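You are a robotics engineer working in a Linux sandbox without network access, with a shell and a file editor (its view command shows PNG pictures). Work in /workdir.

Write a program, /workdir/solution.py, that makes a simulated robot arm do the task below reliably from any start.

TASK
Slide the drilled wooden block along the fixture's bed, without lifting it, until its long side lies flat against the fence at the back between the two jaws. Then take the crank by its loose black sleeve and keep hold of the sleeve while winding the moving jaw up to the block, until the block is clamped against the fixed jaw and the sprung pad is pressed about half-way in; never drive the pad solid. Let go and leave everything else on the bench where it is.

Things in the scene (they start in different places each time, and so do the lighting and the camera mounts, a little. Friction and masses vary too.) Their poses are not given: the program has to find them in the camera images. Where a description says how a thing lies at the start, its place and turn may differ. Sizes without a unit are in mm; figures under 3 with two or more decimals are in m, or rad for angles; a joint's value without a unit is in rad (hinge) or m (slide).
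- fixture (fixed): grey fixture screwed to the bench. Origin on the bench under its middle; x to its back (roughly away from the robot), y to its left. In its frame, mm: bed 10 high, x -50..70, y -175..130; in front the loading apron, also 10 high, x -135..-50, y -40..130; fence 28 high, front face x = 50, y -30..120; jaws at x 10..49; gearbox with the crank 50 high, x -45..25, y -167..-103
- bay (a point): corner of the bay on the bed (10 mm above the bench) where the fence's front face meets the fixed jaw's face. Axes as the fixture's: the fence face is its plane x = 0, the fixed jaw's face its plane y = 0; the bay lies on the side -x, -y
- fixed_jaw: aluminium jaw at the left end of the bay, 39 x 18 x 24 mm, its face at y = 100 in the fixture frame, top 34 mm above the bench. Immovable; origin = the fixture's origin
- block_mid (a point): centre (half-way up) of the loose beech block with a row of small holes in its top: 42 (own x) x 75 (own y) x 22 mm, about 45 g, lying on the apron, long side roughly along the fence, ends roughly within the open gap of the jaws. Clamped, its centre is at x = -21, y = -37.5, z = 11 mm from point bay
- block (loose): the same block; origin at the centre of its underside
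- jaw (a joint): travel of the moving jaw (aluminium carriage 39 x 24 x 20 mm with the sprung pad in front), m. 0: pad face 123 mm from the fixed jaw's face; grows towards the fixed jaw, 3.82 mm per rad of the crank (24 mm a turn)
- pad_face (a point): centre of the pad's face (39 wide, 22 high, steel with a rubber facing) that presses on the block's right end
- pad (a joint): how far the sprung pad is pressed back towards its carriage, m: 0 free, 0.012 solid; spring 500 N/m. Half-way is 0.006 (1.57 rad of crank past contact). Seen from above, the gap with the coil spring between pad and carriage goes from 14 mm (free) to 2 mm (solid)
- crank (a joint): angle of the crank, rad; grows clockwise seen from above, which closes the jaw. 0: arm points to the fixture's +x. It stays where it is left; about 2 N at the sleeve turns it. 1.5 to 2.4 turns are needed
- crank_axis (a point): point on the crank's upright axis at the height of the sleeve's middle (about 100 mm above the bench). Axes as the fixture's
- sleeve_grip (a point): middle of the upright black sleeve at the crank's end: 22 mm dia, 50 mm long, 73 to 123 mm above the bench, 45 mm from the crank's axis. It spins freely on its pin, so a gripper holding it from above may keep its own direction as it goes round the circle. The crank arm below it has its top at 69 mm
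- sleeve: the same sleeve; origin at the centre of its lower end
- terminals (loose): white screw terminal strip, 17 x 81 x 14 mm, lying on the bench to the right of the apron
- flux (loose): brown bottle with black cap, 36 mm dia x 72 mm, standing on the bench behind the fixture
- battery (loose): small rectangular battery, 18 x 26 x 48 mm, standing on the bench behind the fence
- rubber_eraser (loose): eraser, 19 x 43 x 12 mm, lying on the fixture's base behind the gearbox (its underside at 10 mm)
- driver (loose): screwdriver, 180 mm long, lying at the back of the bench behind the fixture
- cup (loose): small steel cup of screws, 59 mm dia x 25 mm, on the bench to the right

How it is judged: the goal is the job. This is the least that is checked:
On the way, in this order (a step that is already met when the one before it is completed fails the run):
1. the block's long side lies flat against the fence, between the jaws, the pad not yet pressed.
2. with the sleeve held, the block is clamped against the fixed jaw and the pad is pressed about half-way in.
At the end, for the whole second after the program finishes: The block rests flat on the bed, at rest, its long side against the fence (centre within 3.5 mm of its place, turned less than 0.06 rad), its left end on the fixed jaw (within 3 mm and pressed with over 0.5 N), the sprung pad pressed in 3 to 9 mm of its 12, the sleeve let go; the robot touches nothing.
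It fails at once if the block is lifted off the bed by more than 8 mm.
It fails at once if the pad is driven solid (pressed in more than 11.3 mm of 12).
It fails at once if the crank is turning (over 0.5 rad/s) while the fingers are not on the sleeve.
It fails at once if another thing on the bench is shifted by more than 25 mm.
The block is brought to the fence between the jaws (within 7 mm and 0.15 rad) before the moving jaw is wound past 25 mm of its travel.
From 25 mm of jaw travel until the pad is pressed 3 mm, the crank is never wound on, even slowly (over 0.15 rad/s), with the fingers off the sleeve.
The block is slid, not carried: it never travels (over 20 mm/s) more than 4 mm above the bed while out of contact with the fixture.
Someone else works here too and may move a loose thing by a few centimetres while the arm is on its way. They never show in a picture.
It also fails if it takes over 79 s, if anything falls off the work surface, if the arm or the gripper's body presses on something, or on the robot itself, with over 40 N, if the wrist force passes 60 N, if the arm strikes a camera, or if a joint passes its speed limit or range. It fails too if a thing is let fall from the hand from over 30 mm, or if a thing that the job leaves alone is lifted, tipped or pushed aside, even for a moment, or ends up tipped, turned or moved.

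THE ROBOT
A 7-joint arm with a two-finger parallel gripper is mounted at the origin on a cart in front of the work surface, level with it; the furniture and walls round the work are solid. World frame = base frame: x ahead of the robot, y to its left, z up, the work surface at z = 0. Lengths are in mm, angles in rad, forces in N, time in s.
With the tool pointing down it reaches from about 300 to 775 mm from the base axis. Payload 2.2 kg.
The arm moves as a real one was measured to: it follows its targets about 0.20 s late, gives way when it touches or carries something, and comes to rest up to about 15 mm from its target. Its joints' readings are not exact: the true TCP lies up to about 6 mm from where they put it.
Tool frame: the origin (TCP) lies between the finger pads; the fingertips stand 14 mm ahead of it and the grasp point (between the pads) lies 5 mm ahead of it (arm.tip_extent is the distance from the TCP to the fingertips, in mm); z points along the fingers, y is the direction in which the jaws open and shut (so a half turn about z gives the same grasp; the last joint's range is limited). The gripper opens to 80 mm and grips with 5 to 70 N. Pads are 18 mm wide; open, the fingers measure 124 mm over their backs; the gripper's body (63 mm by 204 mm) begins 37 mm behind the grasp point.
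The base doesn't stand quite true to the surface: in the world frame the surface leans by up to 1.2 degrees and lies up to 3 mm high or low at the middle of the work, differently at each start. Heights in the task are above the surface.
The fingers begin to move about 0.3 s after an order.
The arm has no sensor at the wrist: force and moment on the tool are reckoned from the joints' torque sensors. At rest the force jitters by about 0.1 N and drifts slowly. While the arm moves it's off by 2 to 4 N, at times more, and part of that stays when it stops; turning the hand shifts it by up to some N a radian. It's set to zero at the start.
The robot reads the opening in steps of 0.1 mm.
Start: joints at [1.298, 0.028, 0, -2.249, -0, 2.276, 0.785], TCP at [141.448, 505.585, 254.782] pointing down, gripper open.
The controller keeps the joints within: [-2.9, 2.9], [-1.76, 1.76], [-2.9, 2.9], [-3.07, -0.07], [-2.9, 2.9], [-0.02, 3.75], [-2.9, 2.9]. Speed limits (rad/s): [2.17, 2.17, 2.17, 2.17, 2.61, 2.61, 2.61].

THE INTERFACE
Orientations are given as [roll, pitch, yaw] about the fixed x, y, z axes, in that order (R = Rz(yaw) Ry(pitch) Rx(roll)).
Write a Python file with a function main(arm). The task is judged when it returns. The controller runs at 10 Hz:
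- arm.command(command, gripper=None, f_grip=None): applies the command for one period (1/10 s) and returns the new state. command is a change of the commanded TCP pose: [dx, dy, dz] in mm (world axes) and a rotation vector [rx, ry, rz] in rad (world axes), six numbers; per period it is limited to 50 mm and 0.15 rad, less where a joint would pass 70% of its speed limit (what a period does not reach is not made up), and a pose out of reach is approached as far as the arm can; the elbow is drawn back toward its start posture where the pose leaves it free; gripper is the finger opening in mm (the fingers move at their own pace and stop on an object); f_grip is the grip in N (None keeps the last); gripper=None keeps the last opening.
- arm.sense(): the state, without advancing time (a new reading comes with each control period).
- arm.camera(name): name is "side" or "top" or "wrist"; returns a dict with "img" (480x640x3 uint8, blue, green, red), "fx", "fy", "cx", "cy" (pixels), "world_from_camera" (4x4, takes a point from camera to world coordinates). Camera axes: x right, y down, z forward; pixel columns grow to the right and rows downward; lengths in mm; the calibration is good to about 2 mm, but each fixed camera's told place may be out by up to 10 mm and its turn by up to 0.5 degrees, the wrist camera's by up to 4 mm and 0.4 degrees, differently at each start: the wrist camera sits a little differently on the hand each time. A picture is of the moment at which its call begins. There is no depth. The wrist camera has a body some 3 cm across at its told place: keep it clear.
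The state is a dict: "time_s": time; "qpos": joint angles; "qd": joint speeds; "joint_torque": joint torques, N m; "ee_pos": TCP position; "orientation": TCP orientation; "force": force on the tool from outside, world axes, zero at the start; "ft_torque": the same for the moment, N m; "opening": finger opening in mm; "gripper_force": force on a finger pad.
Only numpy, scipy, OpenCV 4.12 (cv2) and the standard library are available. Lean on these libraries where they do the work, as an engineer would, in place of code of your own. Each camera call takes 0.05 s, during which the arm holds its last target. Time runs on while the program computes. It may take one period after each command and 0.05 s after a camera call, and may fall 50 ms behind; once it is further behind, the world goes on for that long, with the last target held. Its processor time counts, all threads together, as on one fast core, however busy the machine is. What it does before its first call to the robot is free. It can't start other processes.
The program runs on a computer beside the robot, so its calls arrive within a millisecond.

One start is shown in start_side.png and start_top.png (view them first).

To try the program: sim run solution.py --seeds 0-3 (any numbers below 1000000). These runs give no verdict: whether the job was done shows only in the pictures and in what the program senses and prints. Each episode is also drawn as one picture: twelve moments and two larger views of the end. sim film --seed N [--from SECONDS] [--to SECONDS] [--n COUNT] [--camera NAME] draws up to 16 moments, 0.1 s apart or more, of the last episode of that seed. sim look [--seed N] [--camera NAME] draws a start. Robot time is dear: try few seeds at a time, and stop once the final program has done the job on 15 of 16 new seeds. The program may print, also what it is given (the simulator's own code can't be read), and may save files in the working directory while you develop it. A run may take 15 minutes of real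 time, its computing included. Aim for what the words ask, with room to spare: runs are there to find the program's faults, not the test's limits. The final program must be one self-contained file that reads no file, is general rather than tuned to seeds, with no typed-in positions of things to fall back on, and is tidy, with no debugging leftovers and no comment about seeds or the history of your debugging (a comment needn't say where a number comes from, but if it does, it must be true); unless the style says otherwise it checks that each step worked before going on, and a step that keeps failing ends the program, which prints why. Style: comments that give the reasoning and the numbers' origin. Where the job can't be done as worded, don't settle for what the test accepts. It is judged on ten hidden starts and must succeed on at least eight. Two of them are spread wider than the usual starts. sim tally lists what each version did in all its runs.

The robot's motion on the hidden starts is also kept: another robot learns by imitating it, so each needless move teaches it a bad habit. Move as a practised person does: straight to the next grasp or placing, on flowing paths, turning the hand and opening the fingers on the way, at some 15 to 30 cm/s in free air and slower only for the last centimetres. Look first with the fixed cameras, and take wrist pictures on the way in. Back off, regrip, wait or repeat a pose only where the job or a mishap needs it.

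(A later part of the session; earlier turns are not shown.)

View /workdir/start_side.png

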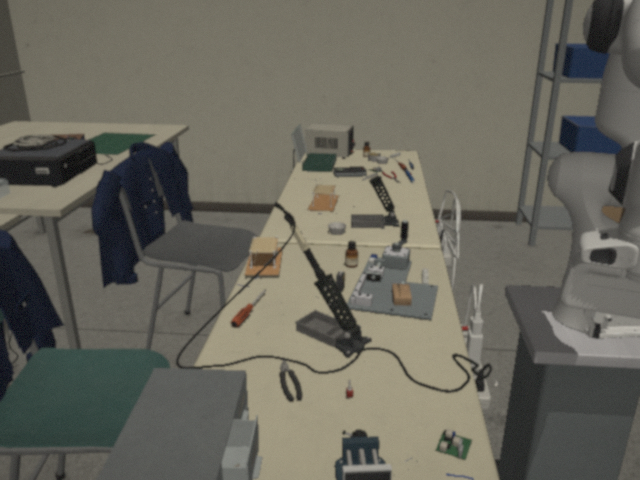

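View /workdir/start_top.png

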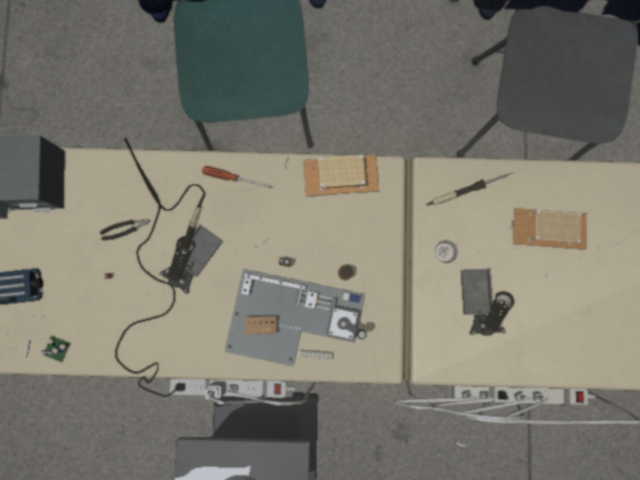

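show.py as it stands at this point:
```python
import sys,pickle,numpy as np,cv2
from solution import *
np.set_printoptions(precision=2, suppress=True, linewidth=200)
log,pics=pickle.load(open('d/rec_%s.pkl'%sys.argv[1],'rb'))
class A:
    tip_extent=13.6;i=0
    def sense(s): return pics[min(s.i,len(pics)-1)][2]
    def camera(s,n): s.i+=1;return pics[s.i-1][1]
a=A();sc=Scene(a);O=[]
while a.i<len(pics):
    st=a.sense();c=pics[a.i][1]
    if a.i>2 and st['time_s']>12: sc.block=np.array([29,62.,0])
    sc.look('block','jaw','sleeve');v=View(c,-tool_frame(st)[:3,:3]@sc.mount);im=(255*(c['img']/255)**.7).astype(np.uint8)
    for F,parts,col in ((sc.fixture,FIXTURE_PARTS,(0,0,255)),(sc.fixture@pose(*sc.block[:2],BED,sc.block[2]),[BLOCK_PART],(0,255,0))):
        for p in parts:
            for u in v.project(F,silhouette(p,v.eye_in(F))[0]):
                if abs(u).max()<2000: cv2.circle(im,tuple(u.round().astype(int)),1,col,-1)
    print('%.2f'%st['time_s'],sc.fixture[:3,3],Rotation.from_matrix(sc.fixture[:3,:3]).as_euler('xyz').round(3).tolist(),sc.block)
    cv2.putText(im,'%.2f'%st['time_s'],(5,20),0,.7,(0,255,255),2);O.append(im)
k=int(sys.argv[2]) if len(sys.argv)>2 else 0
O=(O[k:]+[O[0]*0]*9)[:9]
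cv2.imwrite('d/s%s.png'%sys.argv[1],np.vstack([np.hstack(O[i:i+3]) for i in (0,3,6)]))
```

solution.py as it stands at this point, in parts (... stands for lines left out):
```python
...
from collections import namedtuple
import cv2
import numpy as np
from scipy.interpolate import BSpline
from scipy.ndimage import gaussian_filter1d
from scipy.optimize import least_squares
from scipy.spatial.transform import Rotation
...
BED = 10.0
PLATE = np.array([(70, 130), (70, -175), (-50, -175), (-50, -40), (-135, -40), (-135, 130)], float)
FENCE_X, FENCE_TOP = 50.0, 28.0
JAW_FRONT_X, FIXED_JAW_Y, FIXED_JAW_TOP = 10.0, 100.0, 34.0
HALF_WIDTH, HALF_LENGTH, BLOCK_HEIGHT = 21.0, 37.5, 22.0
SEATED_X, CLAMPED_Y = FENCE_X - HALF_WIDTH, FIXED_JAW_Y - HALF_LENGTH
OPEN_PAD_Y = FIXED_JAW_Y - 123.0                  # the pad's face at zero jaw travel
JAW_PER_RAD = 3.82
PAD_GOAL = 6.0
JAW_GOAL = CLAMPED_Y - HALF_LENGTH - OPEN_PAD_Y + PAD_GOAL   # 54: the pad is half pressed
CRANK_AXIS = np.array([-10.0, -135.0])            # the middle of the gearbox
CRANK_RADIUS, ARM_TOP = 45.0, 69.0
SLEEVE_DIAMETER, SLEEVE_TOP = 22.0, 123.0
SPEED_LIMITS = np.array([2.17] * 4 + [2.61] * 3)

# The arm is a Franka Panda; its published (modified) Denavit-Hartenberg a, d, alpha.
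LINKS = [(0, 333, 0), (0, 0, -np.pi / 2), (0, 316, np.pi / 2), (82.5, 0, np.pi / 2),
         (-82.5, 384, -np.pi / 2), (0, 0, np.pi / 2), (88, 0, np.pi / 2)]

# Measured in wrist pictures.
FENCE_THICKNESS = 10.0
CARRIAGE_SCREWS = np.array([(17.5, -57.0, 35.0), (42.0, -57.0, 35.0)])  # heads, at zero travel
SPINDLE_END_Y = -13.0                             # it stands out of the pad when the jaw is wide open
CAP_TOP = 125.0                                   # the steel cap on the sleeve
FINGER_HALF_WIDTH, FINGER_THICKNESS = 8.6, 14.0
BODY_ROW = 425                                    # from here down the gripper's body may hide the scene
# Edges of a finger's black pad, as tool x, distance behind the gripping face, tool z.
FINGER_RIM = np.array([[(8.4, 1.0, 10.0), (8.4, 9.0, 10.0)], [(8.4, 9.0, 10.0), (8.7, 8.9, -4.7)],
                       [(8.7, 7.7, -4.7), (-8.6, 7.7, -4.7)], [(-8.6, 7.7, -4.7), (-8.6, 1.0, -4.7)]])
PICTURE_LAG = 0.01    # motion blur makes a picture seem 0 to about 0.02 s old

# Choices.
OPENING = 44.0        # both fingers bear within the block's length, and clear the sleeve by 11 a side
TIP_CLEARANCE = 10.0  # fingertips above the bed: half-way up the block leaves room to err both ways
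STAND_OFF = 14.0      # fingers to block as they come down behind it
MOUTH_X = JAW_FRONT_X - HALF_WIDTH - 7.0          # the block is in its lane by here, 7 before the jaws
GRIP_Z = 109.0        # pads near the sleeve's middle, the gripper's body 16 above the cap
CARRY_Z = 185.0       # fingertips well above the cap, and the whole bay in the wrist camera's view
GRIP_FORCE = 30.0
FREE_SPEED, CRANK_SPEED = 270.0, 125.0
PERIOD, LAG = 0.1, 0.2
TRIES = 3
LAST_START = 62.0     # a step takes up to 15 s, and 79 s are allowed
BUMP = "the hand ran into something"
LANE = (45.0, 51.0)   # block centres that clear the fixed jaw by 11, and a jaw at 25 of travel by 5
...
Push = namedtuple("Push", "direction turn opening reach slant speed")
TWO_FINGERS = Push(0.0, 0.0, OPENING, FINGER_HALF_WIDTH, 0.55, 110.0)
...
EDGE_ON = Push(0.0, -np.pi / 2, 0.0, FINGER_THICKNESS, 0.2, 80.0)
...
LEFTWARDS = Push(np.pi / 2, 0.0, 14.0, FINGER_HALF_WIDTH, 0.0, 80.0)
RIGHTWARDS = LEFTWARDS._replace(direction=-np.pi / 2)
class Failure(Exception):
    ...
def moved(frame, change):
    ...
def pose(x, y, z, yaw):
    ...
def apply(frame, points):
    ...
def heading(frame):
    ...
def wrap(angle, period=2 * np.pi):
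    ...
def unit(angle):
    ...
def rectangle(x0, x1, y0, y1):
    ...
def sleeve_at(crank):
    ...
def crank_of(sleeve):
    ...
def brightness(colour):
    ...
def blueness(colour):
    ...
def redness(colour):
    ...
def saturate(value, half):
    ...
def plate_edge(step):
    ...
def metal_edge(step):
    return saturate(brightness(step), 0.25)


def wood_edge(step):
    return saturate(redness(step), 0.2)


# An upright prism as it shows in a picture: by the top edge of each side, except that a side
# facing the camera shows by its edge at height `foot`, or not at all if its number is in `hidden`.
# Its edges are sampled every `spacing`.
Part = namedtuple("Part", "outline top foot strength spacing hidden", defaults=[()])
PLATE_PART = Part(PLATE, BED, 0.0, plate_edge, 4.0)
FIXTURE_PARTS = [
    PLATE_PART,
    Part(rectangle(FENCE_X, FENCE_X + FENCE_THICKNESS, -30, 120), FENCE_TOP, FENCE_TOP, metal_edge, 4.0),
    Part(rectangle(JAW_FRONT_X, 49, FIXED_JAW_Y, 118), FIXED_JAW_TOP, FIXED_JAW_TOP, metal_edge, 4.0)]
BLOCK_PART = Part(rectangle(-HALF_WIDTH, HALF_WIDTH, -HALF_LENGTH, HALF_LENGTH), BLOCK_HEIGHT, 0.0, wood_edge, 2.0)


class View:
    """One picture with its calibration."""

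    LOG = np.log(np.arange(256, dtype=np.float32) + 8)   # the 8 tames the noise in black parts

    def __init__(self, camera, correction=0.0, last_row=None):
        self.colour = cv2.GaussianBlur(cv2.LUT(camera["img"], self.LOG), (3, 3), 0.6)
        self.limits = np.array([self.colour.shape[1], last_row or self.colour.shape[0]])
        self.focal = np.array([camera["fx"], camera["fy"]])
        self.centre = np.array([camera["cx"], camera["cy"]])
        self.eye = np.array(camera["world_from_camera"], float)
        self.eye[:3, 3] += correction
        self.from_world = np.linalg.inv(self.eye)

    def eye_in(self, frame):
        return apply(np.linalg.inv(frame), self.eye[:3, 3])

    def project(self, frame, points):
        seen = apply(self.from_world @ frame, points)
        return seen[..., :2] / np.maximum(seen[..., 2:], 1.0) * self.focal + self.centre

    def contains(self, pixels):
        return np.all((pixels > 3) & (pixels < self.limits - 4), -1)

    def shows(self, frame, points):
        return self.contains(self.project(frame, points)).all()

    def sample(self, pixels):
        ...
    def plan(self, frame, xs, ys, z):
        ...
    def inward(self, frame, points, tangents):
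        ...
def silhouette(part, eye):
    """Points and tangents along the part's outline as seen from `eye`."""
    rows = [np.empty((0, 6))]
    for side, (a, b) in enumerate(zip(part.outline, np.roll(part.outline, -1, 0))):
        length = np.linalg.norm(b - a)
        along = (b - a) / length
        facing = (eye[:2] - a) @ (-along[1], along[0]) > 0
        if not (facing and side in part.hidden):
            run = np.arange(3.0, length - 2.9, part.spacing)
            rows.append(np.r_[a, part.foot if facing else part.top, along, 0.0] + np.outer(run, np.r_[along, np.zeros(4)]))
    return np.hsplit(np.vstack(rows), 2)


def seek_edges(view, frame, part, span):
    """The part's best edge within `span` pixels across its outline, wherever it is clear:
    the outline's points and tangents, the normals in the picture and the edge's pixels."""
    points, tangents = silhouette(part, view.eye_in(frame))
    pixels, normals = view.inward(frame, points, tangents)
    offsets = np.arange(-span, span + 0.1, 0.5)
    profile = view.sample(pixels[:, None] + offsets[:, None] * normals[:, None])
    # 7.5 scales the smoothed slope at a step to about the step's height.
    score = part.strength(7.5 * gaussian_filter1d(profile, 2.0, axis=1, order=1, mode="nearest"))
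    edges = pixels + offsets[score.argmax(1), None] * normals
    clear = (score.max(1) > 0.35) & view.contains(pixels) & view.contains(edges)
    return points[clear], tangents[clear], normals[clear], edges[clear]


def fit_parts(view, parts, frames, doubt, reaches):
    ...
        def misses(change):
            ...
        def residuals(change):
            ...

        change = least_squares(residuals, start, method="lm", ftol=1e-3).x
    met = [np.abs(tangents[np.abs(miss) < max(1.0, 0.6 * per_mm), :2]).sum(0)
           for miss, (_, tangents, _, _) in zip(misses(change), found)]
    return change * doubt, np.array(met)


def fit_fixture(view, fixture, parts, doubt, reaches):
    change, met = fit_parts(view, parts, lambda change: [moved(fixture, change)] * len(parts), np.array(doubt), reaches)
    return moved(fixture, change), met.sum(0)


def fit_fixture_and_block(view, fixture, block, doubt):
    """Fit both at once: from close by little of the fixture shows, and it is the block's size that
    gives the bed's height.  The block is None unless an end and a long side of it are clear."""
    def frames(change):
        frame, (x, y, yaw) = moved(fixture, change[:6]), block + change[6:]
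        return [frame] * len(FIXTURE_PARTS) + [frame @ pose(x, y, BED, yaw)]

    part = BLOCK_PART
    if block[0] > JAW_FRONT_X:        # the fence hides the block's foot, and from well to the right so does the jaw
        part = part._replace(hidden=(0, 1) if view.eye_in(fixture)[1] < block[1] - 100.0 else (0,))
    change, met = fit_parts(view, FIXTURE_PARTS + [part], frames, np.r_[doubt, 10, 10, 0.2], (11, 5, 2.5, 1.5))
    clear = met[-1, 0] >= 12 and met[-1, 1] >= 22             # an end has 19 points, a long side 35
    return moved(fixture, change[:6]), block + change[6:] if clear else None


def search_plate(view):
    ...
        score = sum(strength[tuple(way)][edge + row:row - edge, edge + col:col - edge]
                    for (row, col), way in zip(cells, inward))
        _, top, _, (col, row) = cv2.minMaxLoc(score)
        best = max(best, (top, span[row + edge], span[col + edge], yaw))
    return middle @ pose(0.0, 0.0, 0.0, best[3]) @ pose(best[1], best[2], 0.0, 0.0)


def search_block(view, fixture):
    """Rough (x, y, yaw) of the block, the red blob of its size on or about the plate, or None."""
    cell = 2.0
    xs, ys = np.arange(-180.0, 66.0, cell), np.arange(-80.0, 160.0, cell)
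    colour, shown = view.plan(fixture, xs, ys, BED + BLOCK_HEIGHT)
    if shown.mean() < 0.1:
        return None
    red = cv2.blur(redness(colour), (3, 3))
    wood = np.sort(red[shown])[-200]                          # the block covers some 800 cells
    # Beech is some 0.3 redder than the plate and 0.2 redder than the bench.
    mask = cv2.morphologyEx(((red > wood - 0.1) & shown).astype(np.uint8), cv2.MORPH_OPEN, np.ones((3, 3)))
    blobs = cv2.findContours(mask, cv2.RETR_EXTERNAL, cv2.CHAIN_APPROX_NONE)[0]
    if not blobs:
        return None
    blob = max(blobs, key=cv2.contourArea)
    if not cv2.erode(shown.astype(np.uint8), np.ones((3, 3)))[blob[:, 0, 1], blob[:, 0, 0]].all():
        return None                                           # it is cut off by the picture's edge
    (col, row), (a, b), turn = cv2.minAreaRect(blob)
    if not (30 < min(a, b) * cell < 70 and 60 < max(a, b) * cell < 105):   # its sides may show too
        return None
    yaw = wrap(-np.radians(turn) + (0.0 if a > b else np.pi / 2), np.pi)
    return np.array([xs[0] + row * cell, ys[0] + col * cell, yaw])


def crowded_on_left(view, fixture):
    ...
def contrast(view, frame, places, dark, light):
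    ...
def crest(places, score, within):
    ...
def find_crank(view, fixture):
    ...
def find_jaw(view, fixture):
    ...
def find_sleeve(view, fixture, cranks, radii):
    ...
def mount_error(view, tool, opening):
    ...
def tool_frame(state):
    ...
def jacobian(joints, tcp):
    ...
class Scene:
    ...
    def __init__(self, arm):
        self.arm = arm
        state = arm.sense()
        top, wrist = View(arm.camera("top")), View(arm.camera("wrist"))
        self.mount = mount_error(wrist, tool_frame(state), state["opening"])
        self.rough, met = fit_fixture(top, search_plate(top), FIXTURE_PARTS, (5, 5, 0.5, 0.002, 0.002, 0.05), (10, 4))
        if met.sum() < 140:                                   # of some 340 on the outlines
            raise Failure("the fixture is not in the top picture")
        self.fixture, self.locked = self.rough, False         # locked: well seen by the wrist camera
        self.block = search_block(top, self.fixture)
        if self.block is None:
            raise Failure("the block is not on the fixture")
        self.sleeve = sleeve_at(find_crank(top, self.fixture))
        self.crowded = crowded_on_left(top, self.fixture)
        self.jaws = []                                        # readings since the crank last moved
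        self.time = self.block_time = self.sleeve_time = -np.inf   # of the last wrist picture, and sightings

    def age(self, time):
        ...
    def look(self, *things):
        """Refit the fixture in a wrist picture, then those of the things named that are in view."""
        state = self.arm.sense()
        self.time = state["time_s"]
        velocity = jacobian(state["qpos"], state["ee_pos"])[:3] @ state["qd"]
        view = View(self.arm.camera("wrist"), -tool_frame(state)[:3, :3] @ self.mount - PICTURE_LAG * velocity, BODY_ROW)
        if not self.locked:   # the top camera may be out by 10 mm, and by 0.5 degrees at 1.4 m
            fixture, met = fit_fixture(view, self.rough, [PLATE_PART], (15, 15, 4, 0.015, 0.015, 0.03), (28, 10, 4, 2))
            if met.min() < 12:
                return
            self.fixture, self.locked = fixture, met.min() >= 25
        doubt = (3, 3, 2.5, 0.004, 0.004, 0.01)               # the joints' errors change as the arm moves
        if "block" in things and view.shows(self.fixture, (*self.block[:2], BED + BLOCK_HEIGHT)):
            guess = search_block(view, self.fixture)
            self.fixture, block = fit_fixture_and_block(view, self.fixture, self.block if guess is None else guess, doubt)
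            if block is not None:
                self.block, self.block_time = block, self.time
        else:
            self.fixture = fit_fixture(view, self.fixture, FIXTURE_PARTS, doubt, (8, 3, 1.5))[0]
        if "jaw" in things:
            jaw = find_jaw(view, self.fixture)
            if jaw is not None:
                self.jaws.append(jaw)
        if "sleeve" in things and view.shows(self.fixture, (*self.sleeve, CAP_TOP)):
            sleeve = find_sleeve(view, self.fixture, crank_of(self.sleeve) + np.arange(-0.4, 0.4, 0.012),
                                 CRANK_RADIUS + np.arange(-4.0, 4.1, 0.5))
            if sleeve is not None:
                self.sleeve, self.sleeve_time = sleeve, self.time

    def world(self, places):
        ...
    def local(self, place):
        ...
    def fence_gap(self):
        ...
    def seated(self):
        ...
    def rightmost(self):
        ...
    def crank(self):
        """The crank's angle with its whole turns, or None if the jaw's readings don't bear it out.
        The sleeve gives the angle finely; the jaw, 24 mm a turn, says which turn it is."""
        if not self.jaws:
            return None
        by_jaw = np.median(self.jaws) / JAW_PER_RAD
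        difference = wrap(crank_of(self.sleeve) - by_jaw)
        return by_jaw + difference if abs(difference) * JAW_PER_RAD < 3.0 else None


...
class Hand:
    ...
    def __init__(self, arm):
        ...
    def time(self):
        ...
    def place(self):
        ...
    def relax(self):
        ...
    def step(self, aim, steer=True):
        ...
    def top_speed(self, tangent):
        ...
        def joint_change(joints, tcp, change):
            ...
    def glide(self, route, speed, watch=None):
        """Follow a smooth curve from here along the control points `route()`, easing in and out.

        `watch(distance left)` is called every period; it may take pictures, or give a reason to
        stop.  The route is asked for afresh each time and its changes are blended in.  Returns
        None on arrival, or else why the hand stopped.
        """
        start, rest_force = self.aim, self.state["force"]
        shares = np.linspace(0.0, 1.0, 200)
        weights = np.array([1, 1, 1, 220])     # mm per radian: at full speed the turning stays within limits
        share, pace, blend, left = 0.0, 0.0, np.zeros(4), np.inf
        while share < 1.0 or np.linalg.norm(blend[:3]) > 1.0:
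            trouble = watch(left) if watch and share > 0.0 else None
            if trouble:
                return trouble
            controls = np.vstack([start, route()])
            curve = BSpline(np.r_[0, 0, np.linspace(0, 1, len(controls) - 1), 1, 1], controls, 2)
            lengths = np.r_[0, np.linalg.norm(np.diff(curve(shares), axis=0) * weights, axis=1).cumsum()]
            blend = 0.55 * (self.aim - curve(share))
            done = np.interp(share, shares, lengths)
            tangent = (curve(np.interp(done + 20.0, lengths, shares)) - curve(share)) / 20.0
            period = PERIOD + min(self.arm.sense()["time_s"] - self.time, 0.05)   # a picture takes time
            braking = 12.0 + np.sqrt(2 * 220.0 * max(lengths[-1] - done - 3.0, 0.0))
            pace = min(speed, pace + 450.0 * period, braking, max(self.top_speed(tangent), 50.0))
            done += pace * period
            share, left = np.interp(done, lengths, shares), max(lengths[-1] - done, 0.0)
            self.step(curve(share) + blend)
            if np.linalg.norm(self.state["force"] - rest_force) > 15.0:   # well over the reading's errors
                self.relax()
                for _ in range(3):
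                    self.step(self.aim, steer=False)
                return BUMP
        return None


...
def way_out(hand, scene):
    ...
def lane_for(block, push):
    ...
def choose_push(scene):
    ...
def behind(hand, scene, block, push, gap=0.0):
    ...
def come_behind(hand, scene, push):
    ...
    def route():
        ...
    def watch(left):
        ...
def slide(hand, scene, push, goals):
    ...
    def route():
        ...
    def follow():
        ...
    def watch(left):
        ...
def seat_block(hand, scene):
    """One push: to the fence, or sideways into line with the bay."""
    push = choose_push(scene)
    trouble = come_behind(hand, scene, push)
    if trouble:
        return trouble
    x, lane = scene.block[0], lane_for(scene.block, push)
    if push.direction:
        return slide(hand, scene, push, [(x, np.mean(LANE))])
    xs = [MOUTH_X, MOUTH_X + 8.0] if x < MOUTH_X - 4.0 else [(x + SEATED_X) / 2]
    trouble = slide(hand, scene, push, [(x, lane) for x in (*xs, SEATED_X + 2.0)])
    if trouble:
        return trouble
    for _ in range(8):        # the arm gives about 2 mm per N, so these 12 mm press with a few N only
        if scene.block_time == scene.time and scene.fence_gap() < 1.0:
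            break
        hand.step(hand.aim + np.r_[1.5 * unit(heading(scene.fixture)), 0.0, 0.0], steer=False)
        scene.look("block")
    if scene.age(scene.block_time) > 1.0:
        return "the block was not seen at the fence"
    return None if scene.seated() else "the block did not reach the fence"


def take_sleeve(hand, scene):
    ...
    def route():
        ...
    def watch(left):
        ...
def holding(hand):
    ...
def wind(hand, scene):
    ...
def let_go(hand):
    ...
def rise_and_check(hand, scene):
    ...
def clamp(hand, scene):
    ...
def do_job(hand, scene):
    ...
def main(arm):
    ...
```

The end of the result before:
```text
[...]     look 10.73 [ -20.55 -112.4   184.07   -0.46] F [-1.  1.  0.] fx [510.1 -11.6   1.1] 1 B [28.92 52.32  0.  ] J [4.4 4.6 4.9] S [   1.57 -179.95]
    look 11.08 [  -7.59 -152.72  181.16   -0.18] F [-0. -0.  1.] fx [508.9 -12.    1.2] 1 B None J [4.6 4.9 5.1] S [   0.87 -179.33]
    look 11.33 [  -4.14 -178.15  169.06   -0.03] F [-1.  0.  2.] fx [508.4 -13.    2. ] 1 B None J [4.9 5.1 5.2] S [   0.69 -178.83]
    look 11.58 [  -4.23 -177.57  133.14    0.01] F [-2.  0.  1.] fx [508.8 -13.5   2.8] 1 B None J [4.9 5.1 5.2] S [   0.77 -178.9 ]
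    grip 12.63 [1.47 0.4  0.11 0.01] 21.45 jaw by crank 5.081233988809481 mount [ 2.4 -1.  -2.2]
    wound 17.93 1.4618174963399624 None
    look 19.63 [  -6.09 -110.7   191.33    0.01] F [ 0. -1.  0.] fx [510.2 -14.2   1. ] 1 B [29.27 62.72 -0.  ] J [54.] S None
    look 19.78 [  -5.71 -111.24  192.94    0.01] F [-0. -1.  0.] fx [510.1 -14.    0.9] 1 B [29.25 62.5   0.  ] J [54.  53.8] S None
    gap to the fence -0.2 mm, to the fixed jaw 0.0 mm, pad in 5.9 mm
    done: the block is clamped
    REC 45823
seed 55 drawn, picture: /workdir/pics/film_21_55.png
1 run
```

```bash
cd /workdir; python3 show.py 45161 0 >/dev/null; python3 show.py 45823 4 >/dev/null
```

View /workdir/d/s45161.png

View /workdir/d/s45823.png

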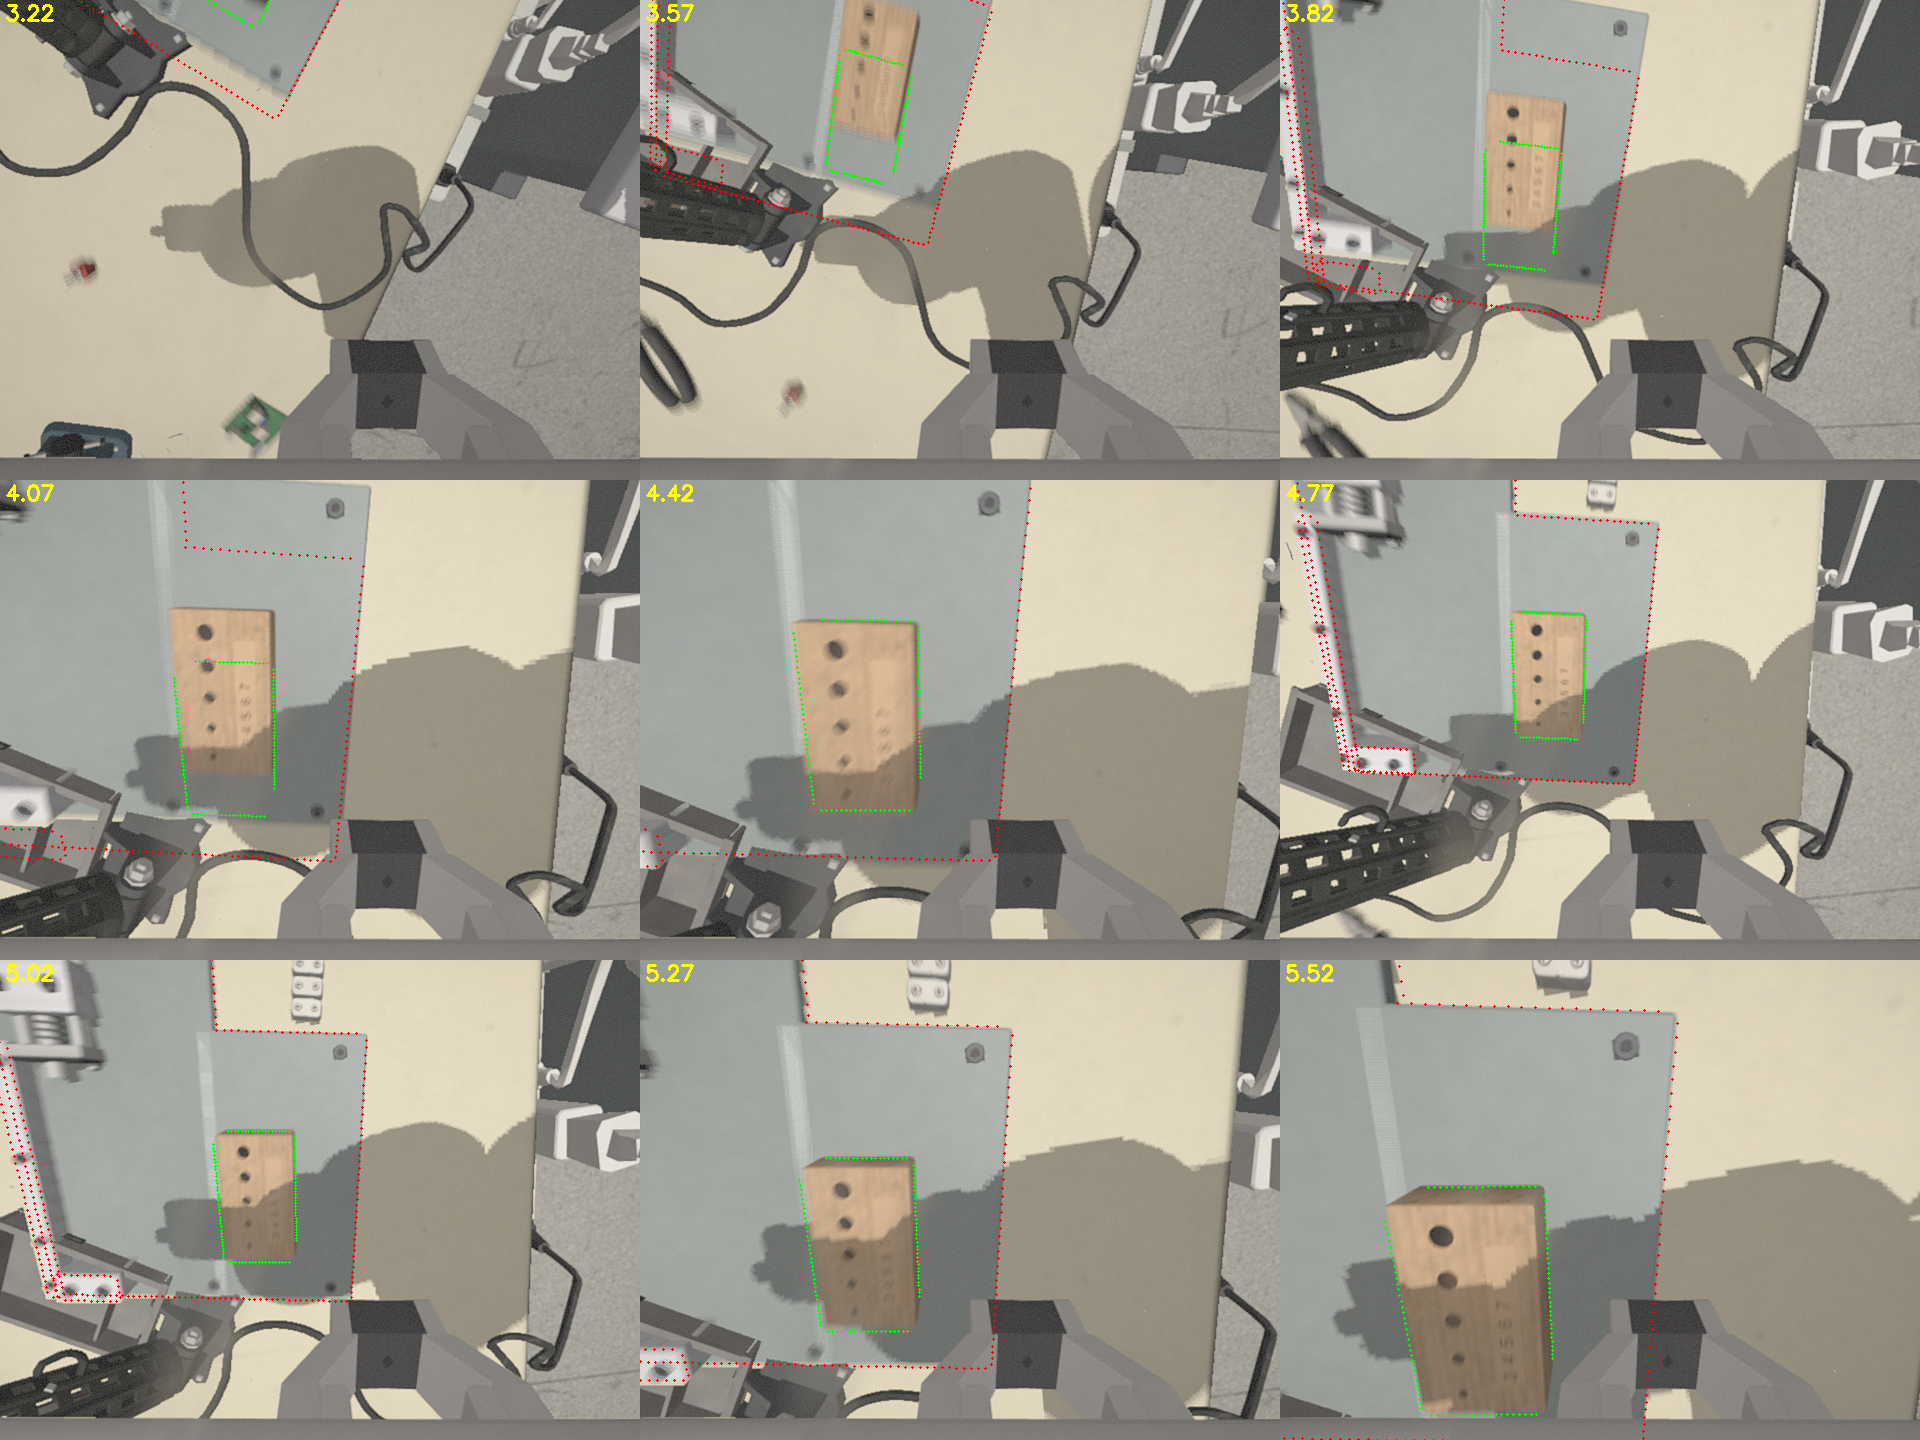

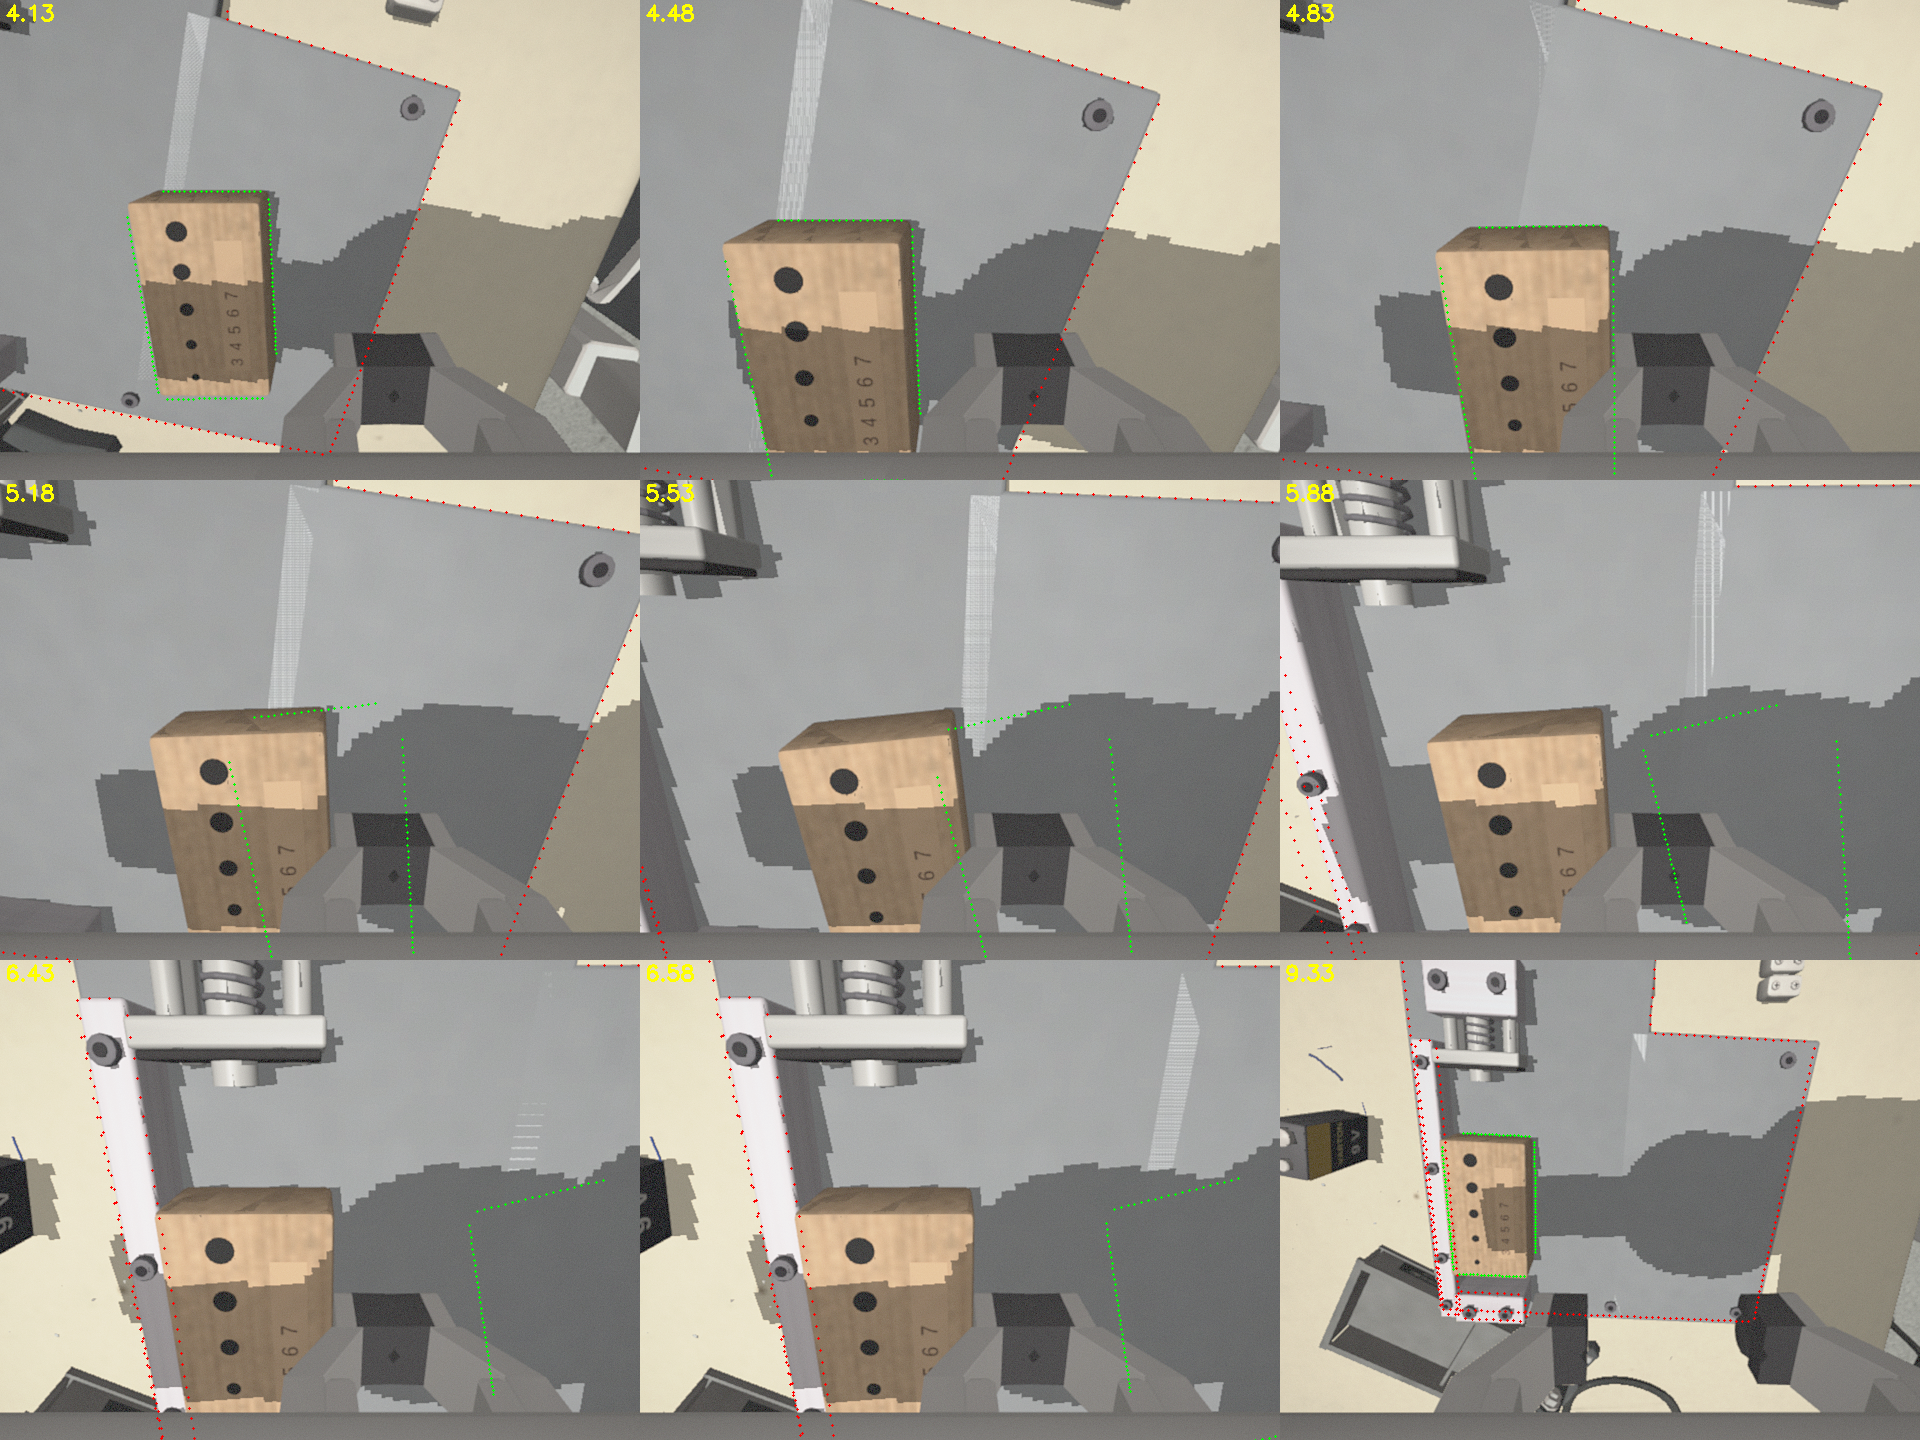

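```bash
cd /workdir; python3 - <<'E'
s=open('solution.py').read()
def rep(a,b):
    global s
    assert s.count(a)>=1,a
    s=s.replace(a,b)
def between(a,b,new):
    global s
    i=s.index(a);j=s.index(b,i);s=s[:i]+new+s[j:]
rep("8.6, 14.0\nBODY_ROW = 425                                    # from here down the gripper's body may hide the scene\n","8.6, 15.0\nFINGER_ROW, BODY_ROW = 322, 425                   # the fingers, and the gripper's body, may show from here down\n")
between("# An upright prism","class View",'''# An upright prism shows in a picture by the top edge of each side, or by the edge at height `foot`
# if the side faces the camera.  The sides numbered in `hidden` are left out; the others are
# sampled every `spacing`.
Part = namedtuple("Part", "outline top foot strength spacing hidden", defaults=[()])
PLATE_PART = Part(PLATE, BED, 0.0, plate_edge, 4.0)
FENCE_PART = Part(rectangle(FENCE_X, FENCE_BACK_X, -30, 120), FENCE_TOP, FENCE_TOP, metal_edge, 4.0)
JAW_PART = Part(rectangle(JAW_FRONT_X, 49, FIXED_JAW_Y, 118), FIXED_JAW_TOP, FIXED_JAW_TOP, metal_edge, 4.0)
BLOCK_PART = Part(rectangle(-HALF_WIDTH, HALF_WIDTH, -HALF_LENGTH, HALF_LENGTH), BLOCK_HEIGHT, 0.0, wood_edge, 2.0)


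def fixture_parts(eye):
    """Seen at a slant from the front, the fence hides the plate's back edge (10 behind it and 18
    lower), and its own back edge is lost against the bright bench."""
    hidden = (0,) if FENCE_BACK_X - eye[0] > 0.4 * (eye[2] - FENCE_TOP) else ()
    return [PLATE_PART._replace(hidden=hidden), FENCE_PART._replace(hidden=hidden), JAW_PART]


def block_part(eye, block):
    """In the bay, the fence hides the block's foot from behind, and the moving jaw from the far right."""
    covered = {0: eye[0] > block[0] + HALF_WIDTH, 1: eye[1] < block[1] - 100.0}
    return BLOCK_PART._replace(hidden=[side for side in covered if covered[side] and block[0] > JAW_FRONT_X])


''')
rep("FENCE_THICKNESS = 10.0","FENCE_BACK_X = 60.0")
rep("if not (facing and side in part.hidden):","if side not in part.hidden:")
rep('''    def __init__(self, camera, correction=0.0, last_row=None):''','''    def __init__(self, camera, correction=0.0, on_wrist=False):''')
rep("        self.limits = np.array([self.colour.shape[1], last_row or self.colour.shape[0]])\n","        self.on_wrist = on_wrist\n")
between("    def contains","    def shows",'''    def contains(self, pixels, last_row=BODY_ROW):
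        rows, columns = self.colour.shape[:2]
        return np.all((pixels > 3) & (pixels < (columns - 4, last_row if self.on_wrist else rows - 4)), -1)

''')
rep("PICTURE_LAG * velocity, BODY_ROW)","PICTURE_LAG * velocity, on_wrist=True)")
rep('''    clear = (score.max(1) > 0.35) & view.contains(pixels) & view.contains(edges)
''','''    last_row = BODY_ROW if part.strength is wood_edge else FINGER_ROW   # grey fingers pass for the fixture
    clear = (score.max(1) > 0.35) & view.contains(pixels, last_row) & view.contains(edges, last_row)
''')
rep('''def fit_fixture(view, fixture, parts, doubt, reaches):
''','''def fit_fixture(view, fixture, doubt, reaches):
    parts = fixture_parts(view.eye_in(fixture))
''')
between("    def frames(change):\n        frame, (x, y","    clear = met[-1",'''    eye = view.eye_in(fixture)
    parts = fixture_parts(eye)

    def frames(change):
        frame, (x, y, yaw) = moved(fixture, change[:6]), block + change[6:]
        return [frame] * len(parts) + [frame @ pose(x, y, BED, yaw)]

    change, met = fit_parts(view, parts + [block_part(eye, block)], frames, np.r_[doubt, 10, 10, 0.2], (11, 5, 2.5, 1.5))
''')
rep('''def search_block(''','''def search_nearby(view, fixture):
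    """The fixture shifted to where its outlines as a whole fit best, which clutter beside it can't
    sway.  The top camera may be out by 10 mm, and by 0.5 degrees at 1.4 m: 22 in all."""
    axis = np.arange(-30.0, 31.0, 3.0)
    shifts = np.stack(np.meshgrid(axis, axis, [0.0]), -1).reshape(-1, 1, 3)
    eye, score = view.eye_in(fixture), 0.0
    for part in fixture_parts(eye):
        points, tangents = silhouette(part._replace(spacing=8.0), eye)
        inward = 3.5 * np.cross(tangents, (0, 0, 1))
        inside, outside = view.project(fixture, shifts + points + inward), view.project(fixture, shifts + points - inward)
        strength = part.strength(view.sample(inside) - view.sample(outside))
        score += (strength * view.contains(inside, FINGER_ROW) * view.contains(outside, FINGER_ROW)).sum(1)
    return fixture @ pose(*shifts[score.argmax(), 0], 0.0)


def search_block(''')
rep("search_plate(top), FIXTURE_PARTS, ","search_plate(top), ")
between("        if not self.locked:   #","        doubt = (3",'''        if not self.locked:
            fixture, met = fit_fixture(view, search_nearby(view, self.rough), (4, 4, 4, 0.012, 0.012, 0.025), (7, 4, 2))
            if met.min() < 12:
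                return
            self.fixture, self.locked = fixture, met.min() >= 20
''')
rep("self.fixture, FIXTURE_PARTS, doubt","self.fixture, doubt")
rep("* JAW_PER_RAD < 3.0 else None","* JAW_PER_RAD < 5.0 else None")
rep("start, rest_force = self.aim, self.state[\"force\"]\n        shares","start = self.aim\n        shares")
rep('''np.linalg.norm(self.state["force"] - rest_force) > 15.0:   # well over the reading's errors''','''np.linalg.norm(self.state["force"]) > 17.0:    # well over the reading's errors''')
between("    xs = [MOUTH_X, MOUTH_X + 8.0]","    if scene.age(scene.block_time)",'''    xs = [MOUTH_X, MOUTH_X + 8.0] if x < MOUTH_X - 4.0 else [(x + SEATED_X) / 2]
    forward, free_force = np.r_[unit(heading(scene.fixture)), 0.0], hand.state["force"]
    trouble = slide(hand, scene, push, [(x, lane) for x in (*xs, SEATED_X + 1.0)])
    if trouble and not scene.seated():
        return trouble
    for _ in range(8):        # the arm gives about 2 mm per N, so these 12 mm press with a few N only
        felt = (free_force - hand.state["force"]) @ forward > 3.5
        if scene.block_time == scene.time and scene.fence_gap() < (2.5 if felt else 1.0):
            break
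        hand.step(hand.aim + np.r_[1.5 * forward, 0.0], steer=False)
        scene.look("block")
''')
open('solution.py','w').write(s)
E
cat > replay.py <<'E'
import sys,pickle,glob,time,numpy as np
from solution import *
np.set_printoptions(precision=1, suppress=True, linewidth=220)
for f in sys.argv[1:] or sorted(glob.glob('d/rec_*')):
    log,pics=pickle.load(open(f,'rb'))
    class A:
        tip_extent=13.6;i=0
        def sense(s): return pics[min(s.i,len(pics)-1)][2]
        def camera(s,n): s.i+=1;return pics[s.i-1][1]
    a=A();sc=Scene(a);print(f,sc.fixture[:3,3]);R=[];tm=0
    while a.i<len(pics):
        st=a.sense();p=sc.local(np.r_[st['ee_pos'],st['orientation'][2]])
        if p[2]<45 and sc.block[0]<p[0]+30:
            e=p[3]<-.8;l=p[3]+(np.pi/2 if e else 0);sc.block=np.r_[p[:2]+(36 if e else 29.6)*unit(l),l]
        if st['time_s']>14: sc.block=np.array([29,55.,0])
        t=time.process_time();sc.look('block','jaw','sleeve');tm=max(tm,time.process_time()-t)
        R.append([st['time_s'],p[2],sc.locked,*sc.fixture[:3,3],*(sc.block[:2] if sc.block_time==sc.time else [np.nan]*2)])
    print(np.array(R).T,tm)
E
OMP_NUM_THREADS=1 python3 replay.py
```

```text
d/rec_43831.pkl [574.4  44.4  -0. ]
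[[  3.    3.3   3.7   3.9   4.2   4.5   4.9   5.2   5.6   5.9   6.5   6.6   6.8   6.9   7.1   7.2   7.4   8.3   8.7   9.    9.4   9.7  10.   10.2  18.7  18.8]
 [212.  201.8 156.8 102.6  64.3  34.8  36.8  34.6  34.1  34.6  33.4  32.3  32.4  32.6  32.6  32.7  32.7 147.6 180.6 178.6 185.3 184.4 177.8 157.6 191.7 190.3]
 [  0.    1.    1.    1.    1.    1.    1.    1.    1.    1.    1.    1.    1.    1.    1.    1.    1.    1.    1.    1.    1.    1.    1.    1.    1.    1. ]
 [574.4 579.6 577.9 577.8 578.3 578.6 578.5 578.6 578.6 579.8 579.8 579.7 579.8 579.8 579.8 579.9 579.9 578.5 577.1 576.1 574.9 573.9 573.  572.3 574.4 574.4]
 [ 44.4  35.   32.8  32.4  32.5  32.6  32.1  31.5  30.9  30.   29.2  29.2  29.2  29.1  29.1  29.1  29.1  28.3  29.   29.   28.6  28.2  28.3  27.4  28.   28.1]
 [ -0.   -0.8   3.5   2.7   2.7   2.2   3.    3.3   3.6   4.2   5.4   5.4   5.4   5.4   5.4   5.4   5.5   1.3   3.1   2.9   4.1   4.3   4.    2.7   4.1   4. ]
 [  nan -82.4 -82.9 -82.9 -83.  -83.1 -77.2 -54.8 -32.9 -10.8  28.2  28.1  28.1  28.1  28.1  28.1  28.1  28.5  28.3  28.5  29.   29.1  29.3   nan  28.8  28.8]
 [  nan  41.9  43.4  44.1  44.3  44.4  44.8  47.5  48.3  47.6  45.8  45.7  45.8  45.8  45.8  45.8  45.8  45.5  45.6  45.2  44.4  44.6  45.1   nan  62.3  62.3]] 0.1806394680000003
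d/rec_45161.pkl [540.6  25.8  -0.1]
[[  3.2   3.6   3.8   4.1   4.4   4.8   5.    5.3   5.5   5.9   6.2   6.6   6.9   7.5   7.6   7.8   7.9   8.1   8.2   8.4   8.5   8.7   9.6  10.   10.5  10.9  11.2  11.6  11.9  12.2  12.4  20.7  20.8]
 [207.8 194.5 158.9 106.   84.5 163.9 147.1  90.5  47.7  34.6  36.8  35.4  35.   34.3  34.1  34.2  34.4  34.4  34.4  34.5  34.5  34.5 146.8 176.2 173.4 172.4 176.8 180.6 178.8 171.2 139.2 187.7 189.1]
 [  0.    1.    1.    1.    1.    1.    1.    1.    1.    1.    1.    1.    1.    1.    1.    1.    1.    1.    1.    1.    1.    1.    1.    1.    1.    1.    1.    1.    1.    1.    1.    1.    1. ]
 [535.5 535.  535.2 535.1 536.1 535.4 535.  535.7 535.9 536.1 536.6 536.5 536.5 536.5 536.5 536.6 536.5 536.5 536.6 536.6 536.6 536.6 535.4 534.3 533.4 533.5 532.3 530.6 529.2 528.6 529.6 531.5 531.6]
 [  8.4   8.3  11.2  11.4  11.3  13.3  13.4  14.8  15.   14.9  14.3  13.8  12.8  11.7  11.7  11.6  11.6  11.6  11.5  11.5  11.5  11.5  10.9  12.2  11.3  11.3  13.3  10.6  10.7  10.6  10.8  11.1  11. ]
 [  0.    2.9   1.9   0.7   3.3   1.3   0.3   1.6   0.8   1.4   1.6   1.9   2.2   2.4   2.5   2.4   2.5   2.4   2.5   2.5   2.5   2.6   1.2   1.1   0.7   0.7   0.1   1.3   1.2  -0.2   0.9   2.    1.9]
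 [  nan   nan -75.3 -74.3 -74.6 -74.7 -74.5 -74.5 -74.2 -74.4 -67.2 -37.6  -9.4  28.4  28.3  28.4  28.4  28.4  28.3  28.3  28.3  28.3  28.6  28.6  28.7  28.6  28.6  28.9  28.9   nan   nan  29.   29. ]
 [  nan   nan  52.1  53.8  54.7  50.9  52.1  51.8  52.4  52.2  51.5  50.1  52.1  51.9  51.9  52.   52.   52.   52.   52.   52.   52.   51.4  49.7  51.1  51.3  50.   51.7  52.    nan   nan  62.5  62.4]] 0.18591117199999996
d/rec_45823.pkl [505.7  -8.5  -0.1]
[[  2.9   3.3   3.6   3.9   4.1   4.5   4.8   5.2   5.5   5.9   6.4   6.6   9.3   9.7  10.   10.4  10.7  11.1  11.3  11.6  19.6  19.8]
 [208.  196.5 158.7 107.6  66.4  36.2  36.   35.   33.9  35.1  34.7  35.3 130.7 178.1 178.1 187.9 185.1 181.6 170.2 134.4 189.9 193.2]
 [  0.    1.    1.    1.    1.    1.    1.    1.    1.    1.    1.    1.    1.    1.    1.    1.    1.    1.    1.    1.    1.    1. ]
 [518.  517.2 516.1 516.  515.7 515.7 515.1 515.4 514.7 516.8 518.2 518.2 516.2 514.4 513.1 511.7 510.1 508.9 508.4 508.7 510.2 510.1]
 [ -9.5  -7.3  -8.4  -8.5  -8.8  -8.9  -9.6 -10.1 -10.6 -11.6 -12.9 -13.  -11.6 -10.4 -10.3 -10.1 -11.7 -12.2 -13.1 -13.6 -14.1 -14.1]
 [ -0.2   1.1   2.4   1.9   1.3   0.9   0.8   1.4   1.    1.4   0.8   0.9  -0.9   0.9   0.2   0.3   1.1   1.1   1.7   2.8   0.9   0.9]
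 [  nan -68.5 -68.5 -68.1 -67.8 -67.5 -62.2 -42.7 -22.2   0.3  28.5  28.5  28.6  29.2  28.9  28.8  29.    nan   nan   nan  29.3  29.4]
 [  nan  51.7  52.   52.5  53.2  53.2  54.   56.2  55.6  54.4  53.2  53.3  52.1  52.   51.9  51.8  52.2   nan   nan   nan  62.6  62.5]] 0.13917069999999931
d/rec_46137.pkl [ 503.3 -150.5   -0.1]
[[   2.8    3.1    3.5    3.7    4.     4.3    4.7    5.     5.6    5.7    6.7    7.     7.4    7.6   16.2   16.3]
 [ 206.   194.7  160.9  110.8   68.9   33.9   35.3   36.5   33.2   32.   148.3  191.   189.3  156.3  192.9  191.6]
 [   1.     1.     1.     1.     1.     1.     1.     1.     1.     1.     1.     1.     1.     1.     1.     1. ]
 [ 505.7  504.   503.3  503.9  505.1  505.2  505.1  503.8  504.6  504.7  502.6  500.1  497.3  496.   498.   497.9]
 [-159.7 -158.8 -155.7 -154.3 -154.5 -153.9 -154.4 -155.6 -157.6 -157.7 -157.4 -158.2 -157.4 -158.5 -156.2 -157. ]
 [  -0.4   -4.8   -5.3   -4.2   -3.1   -2.7   -2.6   -2.3   -1.4   -1.3   -3.5   -8.4   -5.4   -6.3   -2.8   -1.7]
 [   nan  -65.9  -65.8  -65.9  -67.   -66.3  -56.1  -18.5   28.4   28.5   28.3    nan    nan    nan   29.    29.2]
 [   nan   36.8   38.9   39.    38.5   37.8   39.6   44.5   46.4   46.6   46.8    nan    nan    nan   62.5   62.5]] 0.14530021700000084
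d/rec_46344.pkl [ 486.2 -164.7   -0.1]
[[   2.8    3.1    3.5    3.7    4.     4.3    4.7    5.     5.7    5.8    6.8    7.1    7.5    7.7    8.    16.1   16.3]
 [ 202.7  188.3  145.2   95.3   63.5   34.4   35.5   35.5   34.1   31.7  147.4  192.5  186.6  169.1  131.   191.   195.4]
 [   1.     1.     1.     1.     1.     1.     1.     1.     1.     1.     1.     1.     1.     1.     1.     1.     1. ]
 [ 499.7  496.4  495.2  495.1  495.3  495.6  495.5  494.5  494.8  495.2  493.9  491.2  488.2  487.4  487.6  489.1  488.9]
 [-177.6 -175.1 -174.7 -174.4 -174.6 -174.5 -175.4 -177.  -179.3 -179.4 -178.6 -176.  -177.1 -179.2 -180.4 -180.1 -179.8]
 [   0.2   -2.8    0.    -0.1    0.3   -0.3   -0.7   -0.4    0.6    0.5   -2.9   -0.5    0.6    2.1    2.4    0.5    0.3]
 [   nan  -66.5  -66.7  -66.5  -66.5  -66.8  -58.3  -30.3   27.9   28.5   28.7   28.7    nan    nan    nan   29.1   29. ]
 [   nan   47.4   47.3   47.3   47.2   46.7   47.    47.3   49.9   49.7   50.    50.3    nan    nan    nan   62.7   62.7]] 0.13261741900000068
d/rec_48762.pkl [560.9 -60.1   0. ]
[[  2.5   2.8   3.2   3.5   4.    4.3   4.7   5.2   5.6   5.9   6.3   6.6   7.   15.9  16.1]
 [215.3 202.4 158.7  86.1  29.   29.2  31.7  29.5  26.5  68.5 167.5 190.4 183.6 192.3 192.9]
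 [  0.    1.    1.    1.    1.    1.    1.    1.    1.    1.    1.    1.    1.    1.    1. ]
 [558.6 555.7 555.  555.6 555.5 555.2 555.1 556.5 557.  555.8 554.7 552.1 549.1 550.5 550.4]
 [-61.4 -58.4 -58.7 -59.6 -60.1 -60.9 -62.1 -64.  -64.  -64.  -62.1 -60.2 -61.4 -63.7 -63.5]
 [ -0.2   2.1   5.4   6.3   5.4   4.8   5.2   5.7   5.8   2.5   3.    5.1   6.    5.7   5.6]
 [  nan -57.1 -57.8 -57.7 -57.2 -51.8 -18.3  28.8  28.8  29.1  29.   29.1   nan  29.3  29.3]
 [  nan  54.5  54.4  54.2  54.1  54.3  54.4  53.5  53.5  53.7  53.8  54.    nan  62.1  62.2]] 0.1506845900000009
d/rec_50060.pkl [606.3 -13.4   0. ]
[[  3.3   3.7   4.    4.3   4.5   4.9   5.2   5.6   5.9   6.3   6.9   7.8   8.1   8.5   8.8   9.2   9.5   9.8  10.   17.5  17.6]
 [210.4 191.2 141.8  89.5  54.7  34.7  36.9  34.8  34.7  35.   35.9 124.2 177.9 175.5 183.4 175.2 178.4 161.5 122.4 188.6 192.3]
 [  0.    1.    1.    1.    1.    1.    1.    1.    1.    1.    1.    1.    1.    1.    1.    1.    1.    1.    1.    1.    1. ]
 [601.9 598.8 598.1 598.6 599.2 599.1 598.3 597.5 596.4 598.9 600.  597.7 596.7 595.6 593.8 593.9 593.3 592.5 593.3 593.6 593.5]
 [-17.4 -17.2 -18.3 -18.7 -18.4 -18.5 -18.9 -19.  -19.3 -21.4 -22.7 -23.1 -22.  -22.2 -26.5 -21.7 -21.6 -21.9 -21.7 -23.9 -23.8]
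 [  0.7   1.8   3.9   3.3   3.5   2.8   2.6   2.4   2.3   2.2   2.2   0.4   2.3   1.6   7.3   1.9   1.7   2.7   3.3   1.9   1.7]
 [  nan -82.  -81.8 -81.6 -81.7 -81.8 -74.7 -50.5 -28.2  -7.8  28.5  29.2  29.1  28.9  29.4  28.9   nan   nan   nan  28.9  29. ]
 [  nan  55.4  56.3  56.9  56.8  56.7  55.7  51.3  49.8  49.5  52.   51.   51.3  50.7  51.3  50.5   nan   nan   nan  62.4  62.3]] 0.13950020200000068
```

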